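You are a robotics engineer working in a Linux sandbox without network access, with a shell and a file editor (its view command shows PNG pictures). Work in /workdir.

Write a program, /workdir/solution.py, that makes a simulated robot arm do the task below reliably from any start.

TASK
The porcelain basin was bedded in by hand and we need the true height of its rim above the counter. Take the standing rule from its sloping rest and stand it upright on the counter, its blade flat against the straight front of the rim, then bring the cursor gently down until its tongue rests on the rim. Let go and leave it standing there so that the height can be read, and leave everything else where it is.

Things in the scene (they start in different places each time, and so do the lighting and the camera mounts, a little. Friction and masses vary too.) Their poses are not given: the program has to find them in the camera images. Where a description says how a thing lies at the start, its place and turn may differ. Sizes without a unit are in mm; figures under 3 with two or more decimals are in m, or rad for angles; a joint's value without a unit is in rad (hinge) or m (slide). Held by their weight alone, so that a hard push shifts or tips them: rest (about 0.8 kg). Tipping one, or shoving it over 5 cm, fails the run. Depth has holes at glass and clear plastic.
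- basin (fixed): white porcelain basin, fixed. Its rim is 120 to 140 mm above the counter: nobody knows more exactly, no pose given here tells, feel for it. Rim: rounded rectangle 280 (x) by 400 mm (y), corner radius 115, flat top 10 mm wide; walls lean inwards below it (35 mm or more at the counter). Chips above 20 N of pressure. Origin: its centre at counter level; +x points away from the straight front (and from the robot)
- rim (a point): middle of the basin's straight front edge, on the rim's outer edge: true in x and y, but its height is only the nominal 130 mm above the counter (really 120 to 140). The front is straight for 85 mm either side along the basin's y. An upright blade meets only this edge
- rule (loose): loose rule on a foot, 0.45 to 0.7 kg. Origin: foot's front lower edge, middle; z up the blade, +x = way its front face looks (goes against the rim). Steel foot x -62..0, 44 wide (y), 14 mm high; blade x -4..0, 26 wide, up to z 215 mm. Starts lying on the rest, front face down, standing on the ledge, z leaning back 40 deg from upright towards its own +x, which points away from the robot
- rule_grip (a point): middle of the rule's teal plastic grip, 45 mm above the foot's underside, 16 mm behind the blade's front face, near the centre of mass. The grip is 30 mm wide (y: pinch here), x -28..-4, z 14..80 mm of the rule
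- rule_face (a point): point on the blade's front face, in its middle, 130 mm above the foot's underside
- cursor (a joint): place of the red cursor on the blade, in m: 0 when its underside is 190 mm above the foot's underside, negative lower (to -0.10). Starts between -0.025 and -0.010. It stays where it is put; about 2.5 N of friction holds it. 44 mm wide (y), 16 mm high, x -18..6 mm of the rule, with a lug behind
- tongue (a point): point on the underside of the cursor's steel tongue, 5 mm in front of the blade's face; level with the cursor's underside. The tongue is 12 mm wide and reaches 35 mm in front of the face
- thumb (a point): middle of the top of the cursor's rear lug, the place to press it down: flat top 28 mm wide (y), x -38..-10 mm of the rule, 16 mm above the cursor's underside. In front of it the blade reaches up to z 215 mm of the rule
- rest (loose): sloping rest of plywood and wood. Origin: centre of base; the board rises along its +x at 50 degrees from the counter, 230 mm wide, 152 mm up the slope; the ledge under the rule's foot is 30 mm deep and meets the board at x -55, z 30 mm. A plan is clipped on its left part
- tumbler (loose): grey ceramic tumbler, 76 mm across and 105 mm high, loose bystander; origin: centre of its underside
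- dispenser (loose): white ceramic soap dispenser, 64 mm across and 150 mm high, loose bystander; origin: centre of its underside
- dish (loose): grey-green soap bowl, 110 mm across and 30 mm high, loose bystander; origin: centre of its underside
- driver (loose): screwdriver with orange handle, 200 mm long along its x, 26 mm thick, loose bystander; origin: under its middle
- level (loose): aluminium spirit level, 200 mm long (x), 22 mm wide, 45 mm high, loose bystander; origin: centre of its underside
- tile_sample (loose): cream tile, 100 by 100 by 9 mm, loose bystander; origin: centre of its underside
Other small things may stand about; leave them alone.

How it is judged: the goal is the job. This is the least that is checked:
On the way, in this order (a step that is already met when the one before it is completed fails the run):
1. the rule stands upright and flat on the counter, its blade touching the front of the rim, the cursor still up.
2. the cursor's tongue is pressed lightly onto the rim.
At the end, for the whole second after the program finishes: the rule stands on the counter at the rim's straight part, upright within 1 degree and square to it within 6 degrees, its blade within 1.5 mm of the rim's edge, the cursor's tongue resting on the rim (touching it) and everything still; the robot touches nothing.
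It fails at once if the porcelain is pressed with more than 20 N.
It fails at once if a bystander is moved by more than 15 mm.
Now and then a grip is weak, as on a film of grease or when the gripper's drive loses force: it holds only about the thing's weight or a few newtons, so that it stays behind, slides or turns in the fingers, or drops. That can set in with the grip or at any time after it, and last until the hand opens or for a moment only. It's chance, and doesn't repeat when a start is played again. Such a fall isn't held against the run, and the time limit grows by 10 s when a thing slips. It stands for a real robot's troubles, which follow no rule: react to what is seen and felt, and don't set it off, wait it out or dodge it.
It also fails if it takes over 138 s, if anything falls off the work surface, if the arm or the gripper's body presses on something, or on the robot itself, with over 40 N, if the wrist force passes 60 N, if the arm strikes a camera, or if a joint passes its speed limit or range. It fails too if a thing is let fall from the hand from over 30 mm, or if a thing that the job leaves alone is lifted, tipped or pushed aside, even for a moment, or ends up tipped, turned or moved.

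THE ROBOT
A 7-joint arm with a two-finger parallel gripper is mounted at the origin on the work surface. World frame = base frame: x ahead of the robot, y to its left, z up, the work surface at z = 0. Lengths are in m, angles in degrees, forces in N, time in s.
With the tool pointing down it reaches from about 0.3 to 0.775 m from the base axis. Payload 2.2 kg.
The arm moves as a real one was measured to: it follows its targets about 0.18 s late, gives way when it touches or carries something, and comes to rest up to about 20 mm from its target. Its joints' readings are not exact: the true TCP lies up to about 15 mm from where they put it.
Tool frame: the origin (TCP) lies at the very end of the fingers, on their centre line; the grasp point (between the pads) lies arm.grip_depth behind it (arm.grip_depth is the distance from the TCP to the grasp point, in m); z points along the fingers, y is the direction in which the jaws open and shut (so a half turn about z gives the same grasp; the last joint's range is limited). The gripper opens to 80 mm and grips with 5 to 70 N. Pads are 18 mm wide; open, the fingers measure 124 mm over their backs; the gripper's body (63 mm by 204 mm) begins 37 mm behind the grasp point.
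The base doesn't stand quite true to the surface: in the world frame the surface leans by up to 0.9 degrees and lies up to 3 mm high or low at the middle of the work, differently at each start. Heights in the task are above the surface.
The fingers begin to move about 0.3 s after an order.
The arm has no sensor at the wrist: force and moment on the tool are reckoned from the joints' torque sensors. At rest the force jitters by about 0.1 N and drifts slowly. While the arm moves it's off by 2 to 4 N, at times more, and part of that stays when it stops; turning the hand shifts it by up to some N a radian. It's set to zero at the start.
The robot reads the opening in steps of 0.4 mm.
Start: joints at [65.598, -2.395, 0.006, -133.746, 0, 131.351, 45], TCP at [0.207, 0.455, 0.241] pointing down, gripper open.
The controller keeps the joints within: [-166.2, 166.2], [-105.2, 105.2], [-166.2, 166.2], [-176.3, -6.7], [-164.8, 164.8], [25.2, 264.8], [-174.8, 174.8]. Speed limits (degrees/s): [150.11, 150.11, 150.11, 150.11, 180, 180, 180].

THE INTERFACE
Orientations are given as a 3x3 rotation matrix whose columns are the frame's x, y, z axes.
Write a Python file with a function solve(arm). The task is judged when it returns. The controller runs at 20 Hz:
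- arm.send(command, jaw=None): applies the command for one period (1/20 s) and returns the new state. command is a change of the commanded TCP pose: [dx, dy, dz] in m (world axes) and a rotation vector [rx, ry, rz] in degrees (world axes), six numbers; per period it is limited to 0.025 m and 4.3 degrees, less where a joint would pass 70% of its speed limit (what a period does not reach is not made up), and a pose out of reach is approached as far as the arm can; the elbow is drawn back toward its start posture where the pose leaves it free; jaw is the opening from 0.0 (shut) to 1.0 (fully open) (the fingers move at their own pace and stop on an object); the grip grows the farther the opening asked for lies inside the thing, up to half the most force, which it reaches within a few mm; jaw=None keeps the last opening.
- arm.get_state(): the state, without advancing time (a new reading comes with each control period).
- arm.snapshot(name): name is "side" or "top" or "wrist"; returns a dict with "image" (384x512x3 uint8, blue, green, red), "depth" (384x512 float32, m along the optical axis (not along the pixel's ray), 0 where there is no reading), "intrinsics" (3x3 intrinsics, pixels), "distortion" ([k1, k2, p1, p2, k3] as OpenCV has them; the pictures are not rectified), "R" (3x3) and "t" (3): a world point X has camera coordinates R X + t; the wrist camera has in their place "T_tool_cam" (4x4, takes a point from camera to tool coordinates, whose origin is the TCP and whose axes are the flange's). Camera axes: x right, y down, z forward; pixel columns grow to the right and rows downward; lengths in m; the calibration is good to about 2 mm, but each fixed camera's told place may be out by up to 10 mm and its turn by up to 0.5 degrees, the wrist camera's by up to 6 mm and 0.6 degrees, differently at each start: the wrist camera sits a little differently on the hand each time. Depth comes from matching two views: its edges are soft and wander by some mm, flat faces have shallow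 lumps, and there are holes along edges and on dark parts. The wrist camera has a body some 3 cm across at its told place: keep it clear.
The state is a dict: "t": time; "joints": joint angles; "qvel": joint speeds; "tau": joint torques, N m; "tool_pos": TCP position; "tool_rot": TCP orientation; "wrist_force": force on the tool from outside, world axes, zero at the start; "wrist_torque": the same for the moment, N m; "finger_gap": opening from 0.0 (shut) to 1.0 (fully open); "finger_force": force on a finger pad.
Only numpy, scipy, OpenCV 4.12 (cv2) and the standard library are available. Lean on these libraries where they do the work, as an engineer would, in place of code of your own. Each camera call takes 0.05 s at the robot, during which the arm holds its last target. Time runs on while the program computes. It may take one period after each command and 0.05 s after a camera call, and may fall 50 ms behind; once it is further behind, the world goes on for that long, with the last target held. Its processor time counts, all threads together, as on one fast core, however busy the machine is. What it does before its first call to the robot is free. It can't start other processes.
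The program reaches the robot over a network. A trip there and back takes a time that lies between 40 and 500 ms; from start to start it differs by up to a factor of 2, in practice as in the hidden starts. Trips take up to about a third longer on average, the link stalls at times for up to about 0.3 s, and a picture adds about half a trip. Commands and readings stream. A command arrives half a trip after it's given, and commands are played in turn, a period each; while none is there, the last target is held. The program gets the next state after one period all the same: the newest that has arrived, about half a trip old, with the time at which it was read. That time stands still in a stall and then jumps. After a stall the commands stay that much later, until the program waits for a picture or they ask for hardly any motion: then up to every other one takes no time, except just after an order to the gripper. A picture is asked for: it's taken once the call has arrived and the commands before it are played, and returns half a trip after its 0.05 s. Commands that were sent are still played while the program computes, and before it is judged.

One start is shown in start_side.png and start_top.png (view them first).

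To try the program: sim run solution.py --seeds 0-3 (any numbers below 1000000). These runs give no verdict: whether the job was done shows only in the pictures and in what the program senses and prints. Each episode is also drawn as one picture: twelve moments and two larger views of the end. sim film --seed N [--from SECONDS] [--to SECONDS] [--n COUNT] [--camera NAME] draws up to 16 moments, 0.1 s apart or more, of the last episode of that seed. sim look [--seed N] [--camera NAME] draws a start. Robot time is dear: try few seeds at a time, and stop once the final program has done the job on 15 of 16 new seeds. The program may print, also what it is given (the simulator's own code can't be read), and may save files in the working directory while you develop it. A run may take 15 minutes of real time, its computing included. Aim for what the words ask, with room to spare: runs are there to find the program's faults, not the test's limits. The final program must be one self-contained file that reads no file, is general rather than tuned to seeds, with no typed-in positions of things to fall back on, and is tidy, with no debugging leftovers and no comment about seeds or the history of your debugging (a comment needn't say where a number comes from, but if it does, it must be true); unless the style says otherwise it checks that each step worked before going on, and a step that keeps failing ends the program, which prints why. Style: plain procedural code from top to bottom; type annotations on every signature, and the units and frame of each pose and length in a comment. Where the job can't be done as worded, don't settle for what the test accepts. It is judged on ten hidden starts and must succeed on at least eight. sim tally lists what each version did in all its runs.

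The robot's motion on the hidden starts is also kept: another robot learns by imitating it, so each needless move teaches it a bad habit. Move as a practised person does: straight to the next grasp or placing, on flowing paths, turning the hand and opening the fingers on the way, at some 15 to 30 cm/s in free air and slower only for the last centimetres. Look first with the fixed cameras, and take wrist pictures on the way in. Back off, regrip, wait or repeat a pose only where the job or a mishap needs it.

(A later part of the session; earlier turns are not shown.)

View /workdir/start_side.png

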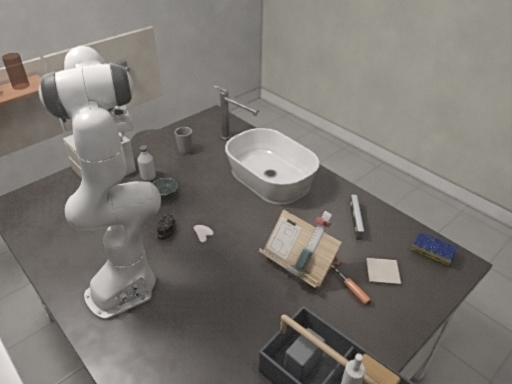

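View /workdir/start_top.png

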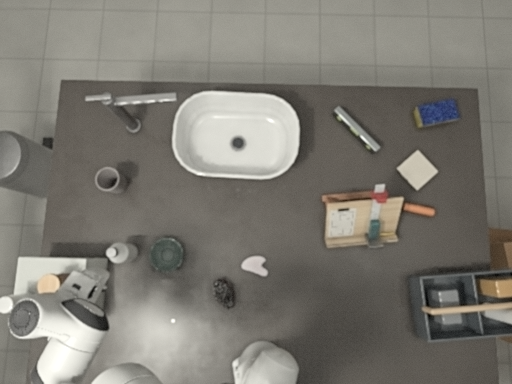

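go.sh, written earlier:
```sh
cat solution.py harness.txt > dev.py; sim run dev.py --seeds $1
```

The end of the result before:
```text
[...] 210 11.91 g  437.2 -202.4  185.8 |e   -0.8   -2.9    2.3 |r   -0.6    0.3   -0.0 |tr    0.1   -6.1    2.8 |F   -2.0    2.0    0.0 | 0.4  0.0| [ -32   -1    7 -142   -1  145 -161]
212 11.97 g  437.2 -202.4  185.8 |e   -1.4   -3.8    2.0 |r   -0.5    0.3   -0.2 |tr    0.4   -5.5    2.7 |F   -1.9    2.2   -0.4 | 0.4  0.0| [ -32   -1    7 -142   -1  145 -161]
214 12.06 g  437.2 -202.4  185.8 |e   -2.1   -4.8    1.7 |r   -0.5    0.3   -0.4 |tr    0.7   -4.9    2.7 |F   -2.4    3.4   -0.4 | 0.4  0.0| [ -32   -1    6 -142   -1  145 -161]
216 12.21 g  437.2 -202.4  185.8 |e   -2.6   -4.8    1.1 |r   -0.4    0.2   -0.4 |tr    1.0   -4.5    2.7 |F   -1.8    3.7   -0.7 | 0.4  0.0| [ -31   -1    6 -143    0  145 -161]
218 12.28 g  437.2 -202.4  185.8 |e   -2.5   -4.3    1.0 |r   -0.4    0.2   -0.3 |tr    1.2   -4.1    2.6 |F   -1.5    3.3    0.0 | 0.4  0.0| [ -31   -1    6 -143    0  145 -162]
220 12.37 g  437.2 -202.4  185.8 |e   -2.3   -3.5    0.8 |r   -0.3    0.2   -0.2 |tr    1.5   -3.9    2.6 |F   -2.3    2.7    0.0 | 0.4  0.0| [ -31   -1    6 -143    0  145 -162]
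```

```bash
cd /workdir && cat solution.py
```

```bash
cd /workdir && cat harness.txt go.sh show.py shots.py; ls; ls data; sim tally; sim --help
```

```text
"""Stand the rule against the basin's rim and bring its cursor down onto the rim.

Lengths are in m, forces in N, times in s and angles in rad, unless a comment says otherwise.
A pose is a 4x4 matrix that takes points from the named frame to the world frame.
A twist is a shift (m) and a rotation vector (rad) about the pose's origin, both in world axes.
Frames:
  world  the robot's base, as the joint readings tell it
  tool   origin at the TCP, z along the fingers, y across the jaws, wrist camera on its +x side
  rule   origin at the middle of the foot's front lower edge, z up the blade, +x out of its face
  site   the rule's frame once it stands on the counter against the rim's straight front
"""
from typing import Any

import cv2
import numpy as np
from scipy.interpolate import BSpline
from scipy.ndimage import maximum_filter1d, uniform_filter1d
from scipy.optimize import least_squares
from scipy.spatial.transform import Rotation

Array = np.ndarray
Bot = dict[str, Any]  # the arm and the servo's memory, see connect()
View = dict[str, Any]  # a picture as coloured points, see to_view()

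DT = 0.05  # s, control period
X, Y, Z = np.eye(3)

# The arm: modified Denavit-Hartenberg table, and what its controller does with the joints.
DH_A = (0.0, 0.0, 0.0, 0.0825, -0.0825, 0.0, 0.088)  # m
DH_D = (0.333, 0.0, 0.316, 0.0, 0.384, 0.0, 0.0)  # m
DH_ALPHA = np.radians([0, -90, 90, 90, -90, 90, 90])
JOINT_STEP = np.radians([150] * 4 + [180] * 3) * 0.7 * DT  # rad, the most a joint is sent per period
ELBOW_PULL = 0.04 * np.array([0, 0, 1, 0, 1, 0, 0])  # share of a joint's angle drawn back per period
LAST_JOINT_LIMIT = np.radians(174.8)
# Springs and friction of the servo, on one common scale; only their ratios (rad, m) matter.
JOINT_STIFFNESS = np.diag([40.0, 30.0, 50.0, 25.0, 35.0, 25.0, 10.0])
TOOL_STIFFNESS = np.diag([180.0, 180.0, 180.0, 4.0, 4.0, 4.0])
JOINT_FRICTION = np.array([0.5, 0.68, 0.28, 0.58, 0.4, 0.41, 0.2])
REVERSAL = np.radians(0.1)  # turn of a joint over which its friction is taken to change sides
LEAD = 0.05  # s, by which commands run ahead of the goal
MEMORY = 28  # periods, more than the longest delay between a command and its reading
TURN_ARM = 0.4  # m of path that a radian of turn counts as

# The hand (m).
JAW_SPAN = 0.080  # full opening
JAW_CLEAR = 0.058  # opening that clears the grip
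PAD_HALF_WIDTH = 0.00875  # along tool x
PAD_LENGTH = 0.0185  # along tool z, back from the TCP

# The rule (m, rule frame): lower and upper corners of its foot, grip and blade.
RULE_BOXES = np.array([[[-0.062, -0.022, 0.000], [0.000, 0.022, 0.014]],
                       [[-0.028, -0.015, 0.014], [-0.004, 0.015, 0.080]],
                       [[-0.004, -0.013, 0.014], [0.000, 0.013, 0.215]]])
GRIP_WIDTH = 0.030  # m
GRASP_POINT = np.array([-0.018, 0.0, 0.049])  # m, rule frame, just above the centre of mass
GRASP_PITCH = np.radians(50)  # of the fingers below the rule's +x
THUMB_X = -0.025  # m, rule frame, where the fingertips press the lug
THUMB_PITCH = np.radians(42)  # of the fingers below the rule's +x
CURSOR_HEIGHT = 0.016  # m, from the tongue's underside to the lug's top
LEDGE_HEIGHT = 0.030  # m above the counter, of the rule's origin on the rest

# The basin (m).
BASIN_SIZE = np.array([0.280, 0.400])  # the rim along the basin's x and y
NOMINAL_RIM = 0.130  # height above the counter
WALL_SHAPE = ([0.0, 0.3, 1.0], [0.0365, 0.0205, 0.0])  # share of that height, inset behind the rim's edge

ATTEMPTS = 4  # for each step


# ---------------------------------------------------------------- geometry

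def pose(rot: Array, pos: Array) -> Array:
    """Pose from a rotation matrix and a position (m)."""
    result = np.eye(4)
    result[:3, :3], result[:3, 3] = rot, pos
    return result


def shifted(frame: Array, shift: Array | list[float]) -> Array:
    """The pose moved by a shift (m, along the axes that the pose is given in)."""
    return pose(frame[:3, :3], frame[:3, 3] + shift)


def upright(forward: Array, up: Array, pos: Array) -> Array:
    """Pose at pos (m) with its z along up and its x as near to forward as can be."""
    z = up / np.linalg.norm(up)
    y = np.cross(z, forward)
    y /= np.linalg.norm(y)
    return pose(np.column_stack([np.cross(y, z), y, z]), pos)


def into(frame: Array, points: Array) -> Array:
    """World points (m) in the given frame."""
    return (points - frame[:3, 3]) @ frame[:3, :3]


def out_of(frame: Array, points: Array) -> Array:
    """Points of the given frame (m) in the world."""
    return points @ frame[:3, :3].T + frame[:3, 3]


def twist(start: Array, end: Array) -> Array:
    """Twist that takes one pose to another."""
    turn = Rotation.from_matrix(end[:3, :3] @ start[:3, :3].T).as_rotvec()
    return np.r_[end[:3, 3] - start[:3, 3], turn]


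def twisted(frame: Array, change: Array) -> Array:
    """The pose after a twist."""
    return pose(Rotation.from_rotvec(change[3:]).as_matrix() @ frame[:3, :3], frame[:3, 3] + change[:3])


def hand_on(point: Array, pitch: float, tool_point: Array) -> Array:
    """Tool pose in a frame, with tool_point (m, tool frame) on point (m, that frame).

    The fingers point along the frame's +x, pitch below it, with the camera underneath.
    """
    axes = Rotation.from_euler("y", pitch + np.pi / 2).as_matrix()
    return pose(axes, point - axes @ tool_point)


def azimuth_of(vector: Array) -> float:
    """Angle of a world vector about the base axis."""
    return float(np.arctan2(vector[1], vector[0]))


def facing_out(azimuth: float, radius: float, height: float, pitch: float) -> Array:
    """Tool pose at a radius and height (m) from the base, pointing outwards and pitch down."""
    swing = pose(Rotation.from_euler("z", azimuth).as_matrix(), np.zeros(3))
    return swing @ hand_on(np.array([radius, 0.0, height]), pitch, np.zeros(3))


def within(points: Array, low: tuple, high: tuple) -> Array:
    """Mask of the points that lie between two corners (m, in the points' frame)."""
    return np.all((points > low) & (points < high), axis=-1)


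def thinned(points: Array, count: int) -> Array:
    """About count of the points, evenly taken."""
    return points[::max(1, len(points) // count)]


def fit_plane(points: Array, bands: tuple) -> Array:
    """(a, b, c) of z = a x + b y + c (m, the points' frame), fitted within ever narrower bands (m)."""
    design = np.c_[points[:, :2], np.ones(len(points))]
    plane = np.array([0.0, 0.0, np.median(points[:, 2])])
    for band in bands:
        near = np.abs(design @ plane - points[:, 2]) < band
        plane = np.linalg.lstsq(design[near], points[near, 2], rcond=None)[0]
    return plane


# ---------------------------------------------------------------- moving

def jacobian(joints: Array, tcp: Array) -> Array:
    """Twist of the tool (its TCP at tcp: m, world) per radian of each joint (joints in rad)."""
    frame, columns = np.eye(4), []
    for a, d, alpha, angle in zip(DH_A, DH_D, DH_ALPHA, joints):
        ca, sa, c, s = np.cos(alpha), np.sin(alpha), np.cos(angle), np.sin(angle)
        frame = frame @ np.array([[c, -s, 0, a], [s * ca, c * ca, -sa, -d * sa],
                                  [s * sa, c * sa, ca, d * ca], [0, 0, 0, 1]])
        columns.append(frame[:3, 2:])
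    axes, origins = np.array(columns).transpose(2, 0, 1)
    return np.vstack([np.cross(axes, tcp - origins).T, axes.T])


def joint_turns(jac: Array, change: Array) -> Array:
    """Least turns of the joints (rad) that give the tool a small twist."""
    return jac.T @ np.linalg.solve(jac @ jac.T + 1e-5 * np.eye(6), change)


def connect(arm: Any) -> Bot:
    """The arm together with what the servo remembers from period to period."""
    state = arm.get_state()
    start = pose(state["tool_rot"], state["tool_pos"])
    return {"arm": arm,
            "states": [state],  # every reading so far
            "command": start,  # tool pose last sent
            "goals": [start] * MEMORY,  # tool poses wanted, one per period
            "trims": [np.zeros(6)] * MEMORY,  # twists added against sag, one per period
            "sliding": np.zeros(7),  # the way each joint last turned, -1 to 1
            "lag": 12.0,  # periods from a goal to the reading that shows it
            "mount": None}  # error of the wrist camera's told place (m, tool frame)


def tool_pose(bot: Bot) -> Array:
    """Latest reading of the tool's pose."""
    return pose(bot["states"][-1]["tool_rot"], bot["states"][-1]["tool_pos"])


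def jaw_gap(bot: Bot) -> float:
    """Latest reading of the gap between the pads (m)."""
    return bot["states"][-1]["finger_gap"] * JAW_SPAN


def force(bot: Bot, periods: int) -> Array:
    """Force on the tool (N, world axes), averaged over the last periods."""
    return np.mean([state["wrist_force"] for state in bot["states"][-periods:]], axis=0)


def speed_along(bot: Bot, direction: Array) -> float:
    """Speed of the TCP (m/s) along a world direction, over the last third of a second read."""
    now = bot["states"][-1]
    then = next(state for state in reversed(bot["states"]) if state["t"] < now["t"] - 0.3)
    return float((now["tool_pos"] - then["tool_pos"]) @ direction / (now["t"] - then["t"]))


def next_trim(bot: Bot) -> Array:
    """The trim (twist), moved on by the part of the tracking error that is not yet made up for.

    Readings come late, so they are compared with earlier goals; fast moves show how much earlier.
    """
    here, trim, lag = tool_pose(bot), bot["trims"][-1], round(bot["lag"])
    past = np.array(bot["goals"][:-MEMORY - 1:-1])
    distances = np.linalg.norm(past[:, :3, 3] - here[:3, 3], axis=1)
    speed = np.linalg.norm(past[lag - 2, :3, 3] - past[lag + 2, :3, 3]) / (4 * DT)
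    if speed > 0.15:
        bot["lag"] = np.clip(0.8 * bot["lag"] + 0.2 * np.argmin(distances), 3, MEMORY - 5)
    shown = past[lag - 2 + np.argmin(distances[lag - 2:lag + 3])]
    error = twist(here, shown) - (trim - bot["trims"][-lag - 3])
    return trim + error * 0.12 / (1 + (speed / 0.04) ** 2)


def step(bot: Bot, goal: Array, opening: float | None = None, touching: bool = False) -> None:
    """One period towards a tool pose, making up for the arm's lag, friction and sag.

    opening is the gap asked of the jaws (m). While touching, errors are not made up for.
    """
    state = bot["states"][-1]
    advance = twist(bot["goals"][-1], goal)
    trim = bot["trims"][-1] if touching else next_trim(bot)
    jac = jacobian(np.radians(state["joints"]), state["tool_pos"])
    turns = joint_turns(jac, advance + 0.5 * (trim - bot["trims"][-1]))
    bot["sliding"] = np.clip(bot["sliding"] + np.clip(turns / REVERSAL, -0.25, 0.25), -1, 1)
    drag = jac @ np.linalg.solve(JOINT_STIFFNESS + jac.T @ TOOL_STIFFNESS @ jac, JOINT_FRICTION * bot["sliding"])
    command = twisted(goal, trim + drag + advance * LEAD / DT)
    change = twist(bot["command"], command)
    jaw = None if opening is None else opening / JAW_SPAN
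    bot["states"].append(bot["arm"].send(np.r_[change[:3], np.degrees(change[3:])], jaw))
    bot["goals"].append(goal)
    bot["trims"].append(trim)
    bot["command"] = command


def start_from_here(bot: Bot, keep_command: bool) -> None:
    """Take the resting tool's pose as its goal; without keep_command it stops pushing on things."""
    here = tool_pose(bot)
    trim = bot["trims"][-1] + (twist(here, bot["goals"][-1]) if keep_command else 0.0)
    bot["goals"] += [here] * MEMORY
    bot["trims"] += [trim] * MEMORY


def hold(bot: Bot, seconds: float, opening: float | None = None, touching: bool = False) -> None:
    """Stay at the last goal."""
    for _ in range(round(seconds / DT)):
        step(bot, bot["goals"][-1], opening, touching)


def joint_load(bot: Bot, goals: list[Array]) -> Array:
    """For each step between the tool poses, the share of its speed that the busiest joint needs."""
    joints, loads = np.radians(bot["states"][-1]["joints"]), []
    for before, after in zip(goals, goals[1:]):
        jac, change, pull = jacobian(joints, before[:3, 3]), twist(before, after), -ELBOW_PULL * joints
        turns = pull + joint_turns(jac, change - jac @ pull)
        if abs(joints[6] + turns[6]) > LAST_JOINT_LIMIT:
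            turns = np.r_[joint_turns(jac[:, :6], change), 0.0]
        joints = joints + turns
        loads.append(np.abs(turns / JOINT_STEP).max())
    return np.array(loads)


def path(bot: Bot, guides: list[Array], speed: float, ramp: float = 0.6, final: float = 0.0) -> list[Array]:
    """Tool poses, one per period, on a curve from the last goal past the guides to the last one.

    speed (m/s) is reached within ramp (s) and falls to final (m/s) in as much time. It is eased
    where a joint could not keep up, since the controller drops what a period does not reach.
    """
    start = bot["goals"][-1]
    controls = np.array([twist(start, guide) for guide in [start] + guides])
    degree = min(3, len(guides))
    curve = BSpline(np.r_[[0] * degree, np.linspace(0, 1, len(controls) - degree + 1), [1] * degree], controls, degree)
    grid = np.linspace(0, 1, 200)
    pieces = np.diff(curve(grid), axis=0) * np.repeat([1, TURN_ARM], 3)
    length = np.r_[0, np.cumsum(np.linalg.norm(pieces, axis=1))]
    times = np.arange(DT / 2, length[-1] / speed + ramp, DT)
    rise, fall = np.sin(np.clip([times, times[::-1]], 0, ramp) / ramp * np.pi / 2) ** 2
    done = np.r_[0, np.cumsum(np.minimum(rise, fall + (1 - fall) * final / speed))]
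    places = np.interp(done / done[-1] * length[-1], length, grid)
    loads = joint_load(bot, [twisted(start, change) for change in curve(places)])
    periods = np.r_[0, np.cumsum(uniform_filter1d(maximum_filter1d(np.clip(loads / 0.7, 1, 4), 9), 7))]
    places = np.interp(np.linspace(0, periods[-1], round(periods[-1]) + 1)[1:], periods, places)
    return [twisted(start, change) for change in curve(places)]


def move(bot: Bot, guides: list[Array], speed: float, ramp: float = 0.6, final: float = 0.0,
         opening: float | None = None) -> None:
    """Follow path(), with the jaws going to opening (m) on the way."""
    for goal in path(bot, guides, speed, ramp, final):
        step(bot, goal, opening)


# ---------------------------------------------------------------- seeing

def to_view(shot: dict, camera: Array, stride: int) -> View:
    """Points (m, in the frame that the camera's pose is given in), pixels and HSV colours of a picture."""
    depth = shot["depth"]
    window = np.ones((3, 3), np.uint8)
    spread = cv2.dilate(depth, window) + cv2.dilate(np.where(depth > 0, -depth, -9), window)
    rows, cols = np.nonzero(((depth > 0) & (spread < 0.04 * depth))[::stride, ::stride])
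    rows, cols = rows * stride, cols * stride
    rays = cv2.undistortPoints(np.c_[cols, rows].astype(np.float32)[:, None],
                               shot["intrinsics"], shot["distortion"])[:, 0]
    points = np.c_[rays, np.ones(len(rays))] * depth[rows, cols, None]
    return {"points": out_of(camera, points), "pixels": (rows, cols),
            "hsv": cv2.cvtColor(shot["image"], cv2.COLOR_BGR2HSV)[rows, cols]}
< truncated lines 316-373 >
...ts[:, 2] < 0.22)):
        cursor = np.median(blob, axis=0)
        board = points[within(points - [*cursor[:2], 0], (-0.12, -0.12, 0.055), (0.12, 0.12, 0.135))]
        if len(board) < 300:
            continue
        a, b, c = fit_plane(board, (1.0, 0.03, 0.015, 0.008, 0.006))
        slope, below = np.hypot(a, b), a * cursor[0] + b * cursor[1] + c
        if abs(np.degrees(np.arctan(slope)) - 50) < 8 and 0 < cursor[2] - below < 0.07:
            uphill = np.array([a, b]) / slope
            foot = cursor[:2] - uphill * (below - LEDGE_HEIGHT) / slope
            return upright(-Z, np.r_[uphill, slope], np.r_[foot, LEDGE_HEIGHT])
    return None


def mount_error(points: Array, gap: float) -> Array:
    """Shift (m, tool frame) by which the wrist camera's points (m, tool frame) misplace the pads."""
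    shifts = []
    for side in (-1, 1):
        finger = points * [1, side, 1] - [0, gap / 2, 0]
        finger = finger[within(finger, (-0.02, -0.009, -0.03), (0.02, 0.02, 0.008))]
        if len(finger) < 100:
            raise RuntimeError("the wrist camera does not show the open fingers")
        inner = np.percentile(finger[:, 1], 8)
        pad = finger[(finger[:, 1] > inner + 0.002) & (finger[:, 1] < inner + 0.007)]
        edge = np.median(pad[pad[:, 2] > np.percentile(pad[:, 2], 15) + 0.003, 0])
        back = np.median(pad[pad[:, 0] < edge - 0.003, 2])
        shifts.append([edge - PAD_HALF_WIDTH, inner * side, back + PAD_LENGTH])
    return np.mean(shifts, axis=0)


def look_from_wrist(bot: Bot) -> View:
    """The wrist camera's view in the world, without the hand. The first one also finds the mount."""
    hold(bot, 0.15)
    shot = bot["arm"].snapshot("wrist")
    bot["states"].append(bot["arm"].get_state())
    start_from_here(bot, keep_command=True)
    view = to_view(shot, shot["T_tool_cam"], 2)
    if bot["mount"] is None:
        bot["mount"] = mount_error(view["points"], jaw_gap(bot))
    points = view["points"] - bot["mount"]
    mirrored = np.c_[points[:, 0], np.abs(points[:, 1]) - jaw_gap(bot) / 2, points[:, 2]]
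    hand = (within(mirrored, (-0.013, -0.002, -0.06), (0.013, 0.03, 0.003))
            | within(points, (-0.034, -0.11, -0.2), (0.034, 0.11, -0.043)))
    return {"points": out_of(tool_pose(bot), points[~hand]), "hsv": view["hsv"][~hand]}


def box_distance(points: Array, boxes: Array) -> Array:
    """Signed distance (m) of points from the nearest of some boxes (m, in the points' frame)."""
    beyond = np.abs(points[:, None] - boxes.mean(axis=1)) - np.ptp(boxes, axis=1) / 2
    return (np.linalg.norm(np.maximum(beyond, 0), axis=2) + np.minimum(beyond.max(axis=2), 0)).min(axis=1)


def align(rule: Array, points: Array, boxes: Array, noise: float) -> Array:
    """The rule's pose, moved so that its boxes (m, rule frame) pass through points (m, world)."""
    local = into(rule, points) - GRASP_POINT

    def misfit(change: Array) -> Array:
        """Distances (m) after a shift (m) and a turn about the grasp point (rad), in the rule's frame."""
        moved = (local - change[:3]) @ Rotation.from_rotvec(change[3:]).as_matrix() + GRASP_POINT
        return np.r_[box_distance(moved, boxes), 0.02 * change[3:]]

    change = least_squares(misfit, np.zeros(6), loss="soft_l1", f_scale=noise,
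                           x_scale=[1, 1, 1, 20, 20, 20], max_nfev=8).x
    turn = Rotation.from_rotvec(change[3:]).as_matrix()
    return rule @ pose(turn, GRASP_POINT + change[:3] - turn @ GRASP_POINT)


def fit_rule(view: View, guess: Array, rough: bool) -> Array | None:
    """Pose of the rule in a wrist view from behind it, or None if it is not near the guess.

    A rough guess is first moved onto the teal grip, which must then be in view down to the foot.
    """
    grip = view["points"][is_teal(view)]
    grip = grip[within(into(guess, grip), (-0.08, -0.06, -0.02), (0.03, 0.06, 0.12))]
    if len(grip) < 40:
        return None
    rule = guess
    if rough:
        local = into(guess, grip)
        lowest = np.r_[np.median(local[:, :2], axis=0), np.percentile(local[:, 2], 1)]
        rule = guess @ pose(np.eye(3), lowest - [-0.028, 0.0, 0.015])
    points = view["points"][within(into(rule, view["points"]), (-0.085, -0.04, -0.02), (0.02, 0.04, 0.23))
                            & ~is_red(view)]
    for band in (0.008, 0.003, 0.002):
        local = into(rule, points)
        near = (local[:, 0] < -0.002) & (local[:, 2] > 0.004) & (box_distance(local, RULE_BOXES) < band)
        if near.sum() < 200:
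            return None
        rule = align(rule, thinned(points[near], 1200), RULE_BOXES, band / 4)
    return rule if np.mean(np.abs(box_distance(into(rule, grip), RULE_BOXES)) < 0.002) > 0.7 else None


def level_site(view: View, site: Array) -> Array:
    """The site's pose, laid on the counter that a wrist view shows in front of the basin."""
    counter = fit_counter(view["points"][into(site, view["points"])[:, 0] < 0.01])
    return upright(site[:3, 0], counter[:3, 2], out_of(counter, into(counter, site[:3, 3]) * [1, 1, 0]))


def wall_points(view: View, site: Array, rule: Array) -> Array:
    """Points (m, site frame) on the straight front of the basin, to either side of the rule."""
    points = into(site, view["points"][np.abs(into(rule, view["points"])[:, 1]) > 0.026])
    points = points[within(points, (-0.03, -0.075, 0.008), (0.065, 0.075, 0.15))]
    if len(points) < 300:
        raise RuntimeError("the wrist camera does not show the basin's front")
    return points


def fit_wall(view: View, site: Array, rule: Array, rim: float, lowest: float) -> Array:
    """The site's pose, moved under the rim's edge, by the wall from lowest up to rim (m, heights)."""
    wall = wall_points(view, site, rule)
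    wall = wall[(wall[:, 2] > lowest) & (wall[:, 2] < rim - 0.008)]
    edges = wall[:, 0] - np.interp(wall[:, 2] / rim, *WALL_SHAPE)
    skew, _, edge = fit_plane(np.c_[wall[:, 1], np.zeros(len(wall)), edges], (0.01, 0.003, 0.002))
    return site @ upright(np.array([1.0, -skew, 0.0]), Z, edge * X)


def rim_height(view: View, site: Array, rule: Array) -> float:
    """Height (m, site frame) of the rim's flat top, in a wrist view from above it."""
    front = wall_points(view, site, rule)
    front = front[front[:, 0] < 0.02]
    crest = front[front[:, 2] > np.percentile(front[:, 2], 99) - 0.003]
    return float(np.median(crest[crest[:, 0] > np.percentile(crest[:, 0], 40), 2]))


def lug_top(view: View, rule: Array) -> Array:
    """Place (m, world) of the top of the cursor's lug, where the fingertips press it."""
    red = into(rule, view["points"][is_red(view)])
    heights = red[within(red, (-0.034, -0.012, 0.08), (-0.012, 0.012, 0.215)), 2]
    if len(heights) < 10:
        raise RuntimeError("the wrist camera does not show the cursor")
    return out_of(rule, np.array([THUMB_X, 0.0, np.median(heights)]))


# ---------------------------------------------------------------- the steps

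def grasp_pose(bot: Bot) -> Array:
    """Tool pose in the rule's frame that holds it by the grip."""
    return hand_on(GRASP_POINT, GRASP_PITCH, -bot["arm"].grip_depth * Z)


def thumb_pose(site: Array, point: Array) -> Array:
    """Tool pose that puts the fingertips' lower edge on a point (m, site frame)."""
    return site @ hand_on(point, THUMB_PITCH, PAD_HALF_WIDTH * X)


def viewing_pose(site: Array) -> Array:
    """Tool pose behind the standing rule's top, from which the rim, grip and cursor are in view."""
    return thumb_pose(site, np.array([-0.052, 0.0, 0.208]))


def holding(bot: Bot) -> bool:
    """Whether the jaws are shut on something as wide as the grip."""
    return abs(jaw_gap(bot) - GRIP_WIDTH) < 0.0025


def reach_over(bot: Bot, rule: Array) -> None:
    """Bring the open hand to where it sees the rule's foot and grip, just short of the grasp."""
    start = bot["goals"][-1]
    over = rule @ grasp_pose(bot) @ pose(np.eye(3), np.array([0.012, 0.0, -0.07]))
    # The last joint is near its end here, so the rest of the turn is left for the way down.
    turned = azimuth_of(np.cross(over[:3, 1], Z)) - azimuth_of(over[:3, 3])
    over = twisted(over, np.r_[np.zeros(5), -max(0.0, turned - np.radians(17))])
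    guides = [shifted(over, 0.11 * Z), over]
    azimuths = azimuth_of(start[:3, 3]), azimuth_of(over[:3, 3])
    if np.ptp(azimuths) > 0.8:
        middle = twisted(start, 0.6 * twist(start, over))
        middle[:3, 3] = facing_out(np.mean(azimuths), 0.47, 0.25, 0.0)[:3, 3]
        guides.insert(0, middle)
    move(bot, guides, 0.3, opening=JAW_SPAN)


def grip(bot: Bot, rule: Array, guides: list[Array]) -> bool:
    """Go past the guides (tool poses) to the rule's grip and shut the jaws on it."""
    grasp = rule @ grasp_pose(bot)
    move(bot, guides + [grasp @ pose(np.eye(3), -0.04 * Z), grasp], 0.13, 0.5, opening=JAW_CLEAR)
    for _ in range(40):
        miss = np.linalg.norm(tool_pose(bot)[:3, 3] - grasp[:3, 3])
        if miss < 0.004:
            break
        hold(bot, DT)
    if miss > 0.007:
        return False
    for _ in range(50):
        hold(bot, DT, 0.0, touching=True)
        if bot["states"][-1]["finger_force"] > 20 or jaw_gap(bot) < GRIP_WIDTH + 0.001:
            break
    return holding(bot)


def carry(bot: Bot, rule: Array, site: Array) -> bool:
    """Lift the rule, take it sideways off the rest and bring it upright, low in front of the site."""
    start = bot["goals"][-1]
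    end = site @ shifted(grasp_pose(bot), [-0.045, 0.0, 0.05])
    # Tipping the hand up in the arm's own plane, and low, keeps the wrist from flipping over.
    dip = facing_out(azimuth_of(end[:3, 3]), np.linalg.norm(end[:2, 3]) - 0.05, end[2, 3] - 0.03, np.radians(71))
    guides = [shifted(start, 0.13 * Z), shifted(start, 0.125 * Z + 0.24 * rule[:3, 1]), dip, end]
    for goal in path(bot, guides, 0.26):
        step(bot, goal)
        if not holding(bot):
            return False
    return True


def set_down(bot: Bot, site: Array, held: Array, guides: list[Array]) -> None:
    """Land the rule just short of the site, slide it until its blade meets the rim, and let go.

    held is the tool's pose in the rule's frame; guides are tool poses to pass on the way.
    """
    forward, up = site[:3, 0], site[:3, 2]
    move(bot, guides + [site @ shifted(held, [-0.008, 0.0, 0.006])], 0.09, 0.5, final=0.009)
    mark("land")
    forces = []
    for _ in range(70):
        place = into(site, tool_pose(bot)[:3, 3]) - held[:3, 3]
        forces.append(force(bot, 4))
        free = np.median(forces[:10], axis=0)
        if (forces[-1] - free) @ up > (2.5 if place[2] < 0.004 else 10.0) or place[2] < -0.006:
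            break
        step(bot, shifted(bot["goals"][-1], -up * 0.009 * DT), touching=place[2] < 0.003)
    mark("push")
    for _ in range(120):
        step(bot, shifted(bot["goals"][-1], forward * 0.007 * DT), touching=True)
        place = into(site, tool_pose(bot)[:3, 3]) - held[:3, 3]
        push = (free - force(bot, 4)) @ forward
        stalled = push > 4.0 and place[0] > -0.0035 and speed_along(bot, forward) < 0.001
        if stalled or push > 12.0 or place[0] > 0.007:
            break
    mark("release")
    hold(bot, 0.25, JAW_CLEAR, touching=True)
    start_from_here(bot, keep_command=False)
    hold(bot, 0.3, touching=True)


def step_back(bot: Bot, site: Array) -> None:
    """Draw the open fingers off the grip and up behind the cursor, shutting them on the way."""
    start, end = bot["goals"][-1], viewing_pose(site)
    forward, up = site[:3, 0], site[:3, 2]
    for goal in path(bot, [shifted(start, 0.04 * up - 0.07 * forward), shifted(end, -0.03 * forward - 0.05 * up), end], 0.2):
        step(bot, goal, 0.0 if (goal[:3, 3] - start[:3, 3]) @ up > 0.075 else None)


def press_cursor(bot: Bot, site: Array, lug: Array, rim: float) -> None:
    """Press the lug (m, site frame) down until the tongue bears on the rim (m, height), and lift off."""
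    up = site[:3, 2]
    lowest = np.array([lug[0] + 0.0015, lug[1], rim + CURSOR_HEIGHT])  # the slant keeps the blade on the rim
    move(bot, [thumb_pose(site, lug + 0.03 * Z), thumb_pose(site, lug + 0.004 * Z)], 0.07, 0.4, final=0.03)
    mark("slide")
    start = into(site, out_of(bot["goals"][-1], PAD_HALF_WIDTH * X))
    left, forces = start[2] - lowest[2], []  # m still to go
    for _ in range(200):
        above = into(site, out_of(tool_pose(bot), PAD_HALF_WIDTH * X))[2] - lowest[2]
        if above > 0.003 or len(forces) < 5:
            forces.append(force(bot, 1) @ up)
        rise = force(bot, 4) @ up - np.median(forces[-10:])
        if above < 0.003 and (rise > 2.5 or left < -0.012):
            break
        left -= np.clip(left * 2.0, 0.005, 0.03) * DT
        point = lowest + (start - lowest) * left / (start[2] - lowest[2])
        step(bot, thumb_pose(site, point), touching=left < 0.004)
    mark("off")
    move(bot, [thumb_pose(site, lowest + 0.04 * Z), viewing_pose(site)], 0.15, 0.5)


def inspect(bot: Bot, site: Array) -> tuple[Array, Array | None, float, Array]:
    view = look_from_wrist(bot)
    rule = fit_rule(view, site, rough=False)
    rim = rim_height(view, site, rule)
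    s0 = site
    site = fit_wall(view, site, rule, rim, rim - 0.05)
    lug = into(site, lug_top(view, rule))
    print("site", twist(s0, site)[:3] * 1e3, np.degrees(twist(s0, site)[3:]), "rim %.1f" % (rim * 1e3), "rule", into(site, out_of(rule, rim * Z)) * 1e3 - rim * 1e3 * Z, np.degrees(twist(site, rule)[3:] @ site[:3, :3]), "tongue %.2f" % ((lug[2] - CURSOR_HEIGHT - rim) * 1e3))
    return site, rule, rim, lug


def solve(arm: Any) -> None:
    bot = connect(arm)
    top = look_from_top(bot)
    site, rough = find_site(top), find_rule_on_rest(top)
    reach_over(bot, rough)
    mark("look1")
    rule = fit_rule(look_from_wrist(bot), rough, rough=True)
    print("mount", bot["mount"] * 1e3, "rule", twist(rough, rule)[:3] * 1e3, np.degrees(twist(rough, rule)[3:]))
    site = shifted(site, (rule[2, 3] - rough[2, 3]) * Z)
    ok = grip(bot, rule, [])
    mark("carry")
    if not (ok and carry(bot, rule, site)):
        print("LOST", ok, jaw_gap(bot)); hold(bot, 2.0)
        return
    mark("look2")
    view = look_from_wrist(bot)
    r0, s0 = tool_pose(bot) @ np.linalg.inv(grasp_pose(bot)), site
    rule = fit_rule(view, r0, rough=True)
    site = fit_wall(view, level_site(view, site), rule, NOMINAL_RIM, 0.008)
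    held = np.linalg.inv(rule) @ tool_pose(bot)
    bot["dbg"] = (site, held)
    print("held", twist(grasp_pose(bot), held)[:3] * 1e3, np.degrees(twist(grasp_pose(bot), held)[3:]), "site", twist(s0, site)[:3] * 1e3, np.degrees(twist(s0, site)[3:]), "at", into(site, rule[:3, 3]) * 1e3, "lag", bot["lag"])
    set_down(bot, site, held, [site @ shifted(held, [-0.01, 0.0, 0.035])])
    mark("back")
    step_back(bot, site)
    mark("look4")
    site, rule, rim, lug = inspect(bot, site)
    press_cursor(bot, site, lug, rim)
    mark("look5")
    inspect(bot, site)
```

```text


# ======== dev harness
import pickle as _pk, time as _tm, traceback as _tb, zlib as _z
np.set_printoptions(precision=2,suppress=True,linewidth=200)
_L={'steps':[],'shots':[],'marks':[]}
_solve,_connect=solve,connect
def mark(n): _L['marks'].append((len(_L['steps']),n))
def connect(arm):
    b=_connect(arm);_L['bot']=b;return b
class _A:
    def __init__(s,a): s.a=a;s.grip_depth=a.grip_depth
    def get_state(s): return s.a.get_state()
    def send(s,c,jaw=None):
        st=s.a.send(c,jaw);b=_L['bot'];_L['steps'].append((np.array(c),jaw,st,b['trims'][-1].copy(),len(b['goals'])));return st
    def snapshot(s,n):
        p=s.a.snapshot(n);_L['shots'].append((n,len(_L['steps']),p,s.a.get_state()));return p
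def solve(arm):
    try: _solve(_A(arm))
    except Exception: print(_tb.format_exc())
    b=_L.pop('bot');_L['bot']={k:v for k,v in b.items() if k!='arm'}
    name='data/r_%08x.pkl'%_z.crc32(_L['shots'][0][2]['t'].tobytes());_pk.dump(_L,open(name,'wb'));print(name)
cat solution.py harness.txt > dev.py; sim run dev.py --seeds $1
import pickle,sys,numpy as np,cv2
from solution import *
np.set_printoptions(precision=1,suppress=True,linewidth=220,floatmode='fixed')
L=pickle.load(open(sys.argv[1],'rb'));b=L['bot'];G=[b['goals'][s[4]] for s in L['steps']];mk={}
for i,n in L['marks']: mk[i]=mk.get(i,'')+' '+n
lo,hi,ev=(int(a) for a in sys.argv[2:5]) if len(sys.argv)>2 else (0,9999,4)
f=lambda v:' '.join('%6.1f'%x for x in v)
for i,(c,j,s,trim,play) in enumerate(L['steps']):
    if not lo<=i<hi: continue
    if i in mk: print('---',mk[i])
    if i%ev: continue
    T=pose(s['tool_rot'],s['tool_pos']);e=twist(G[i],T)
    R=np.eye(3);p=T[:3,3];g=G[i][:3,3]
    if 'dbg' in b and i>[m for m,n in L['marks'] if n=='look2'][0]:
        site,held=b['dbg'];R=site[:3,:3];p=into(site,p)-held[:3,3];g=into(site,g)-held[:3,3]
    print('%3d %5.2f'%(i,s['t']),'g',f(g*1e3),'|e',f(e[:3]@R*1e3),'|r',f(np.degrees(e[3:]@R)),'|tr',f(trim[:3]@R*1e3),'|F',f(s['wrist_force']@R),'|%4.1f %4.1f|'%(s['finger_gap']*80,s['finger_force']),s['joints'].round().astype(int))
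import pickle,sys,numpy as np,cv2
rows=[]
for f in sys.argv[1:]:
    L=pickle.load(open(f,'rb'));im=[p['image'] for n,_,p,_ in L['shots'] if n=='wrist'][-4:]
    rows.append(np.hstack(im+[im[0]*0]*(4-len(im))))
cv2.imwrite('pics/a.png',np.vstack(rows))
data
dev.py
fake.py
go.sh
harness.txt
id1.py
id2.py
id3.py
id4.py
id5.py
id6.py
id7.py
id8.py
id9.py
kin.py
pics
plan.py
plan2.py
plan3.py
plan4.py
plan5.py
probe0.py
probe1.py
prof.py
shots.py
show.py
solution.py
start_side.png
start_top.png
v0.py
v1.py
v2.py
v3.py
v4.py
v5.py
p0_0.pkl
p0_1.pkl
p0_2.pkl
p0_3.pkl
p0_4.pkl
p0_5.pkl
p1_0.pkl
p1_1.pkl
r_23ade3d0.pkl
r_3fd1fd83.pkl
r_ba3431e2.pkl
version 1, probe0.py: 6 runs, on seeds 0-5; peak wrist force 0 N, highest fall 0 mm, largest shift of a thing to be left alone 0 mm
version 2, probe1.py: 2 runs, on seeds 0-1; peak wrist force 1 N, highest fall 0 mm, largest shift of a thing to be left alone 0 mm
version 3, dev.py: 2 runs, on seeds 0,114; peak wrist force 25 N, highest fall 0 mm, largest shift of a thing to be left alone 5 mm
version 4, dev.py: 3 runs, on seeds 0-1,114; peak wrist force 10 N, highest fall 0 mm, largest shift of a thing to be left alone 2 mm
The program as it stands hasn't run.
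usage: sim [-h] {run,look,film,tally} ...

positional arguments:
  {run,look,film,tally}

options:
  -h, --help            show this help message and exit
```

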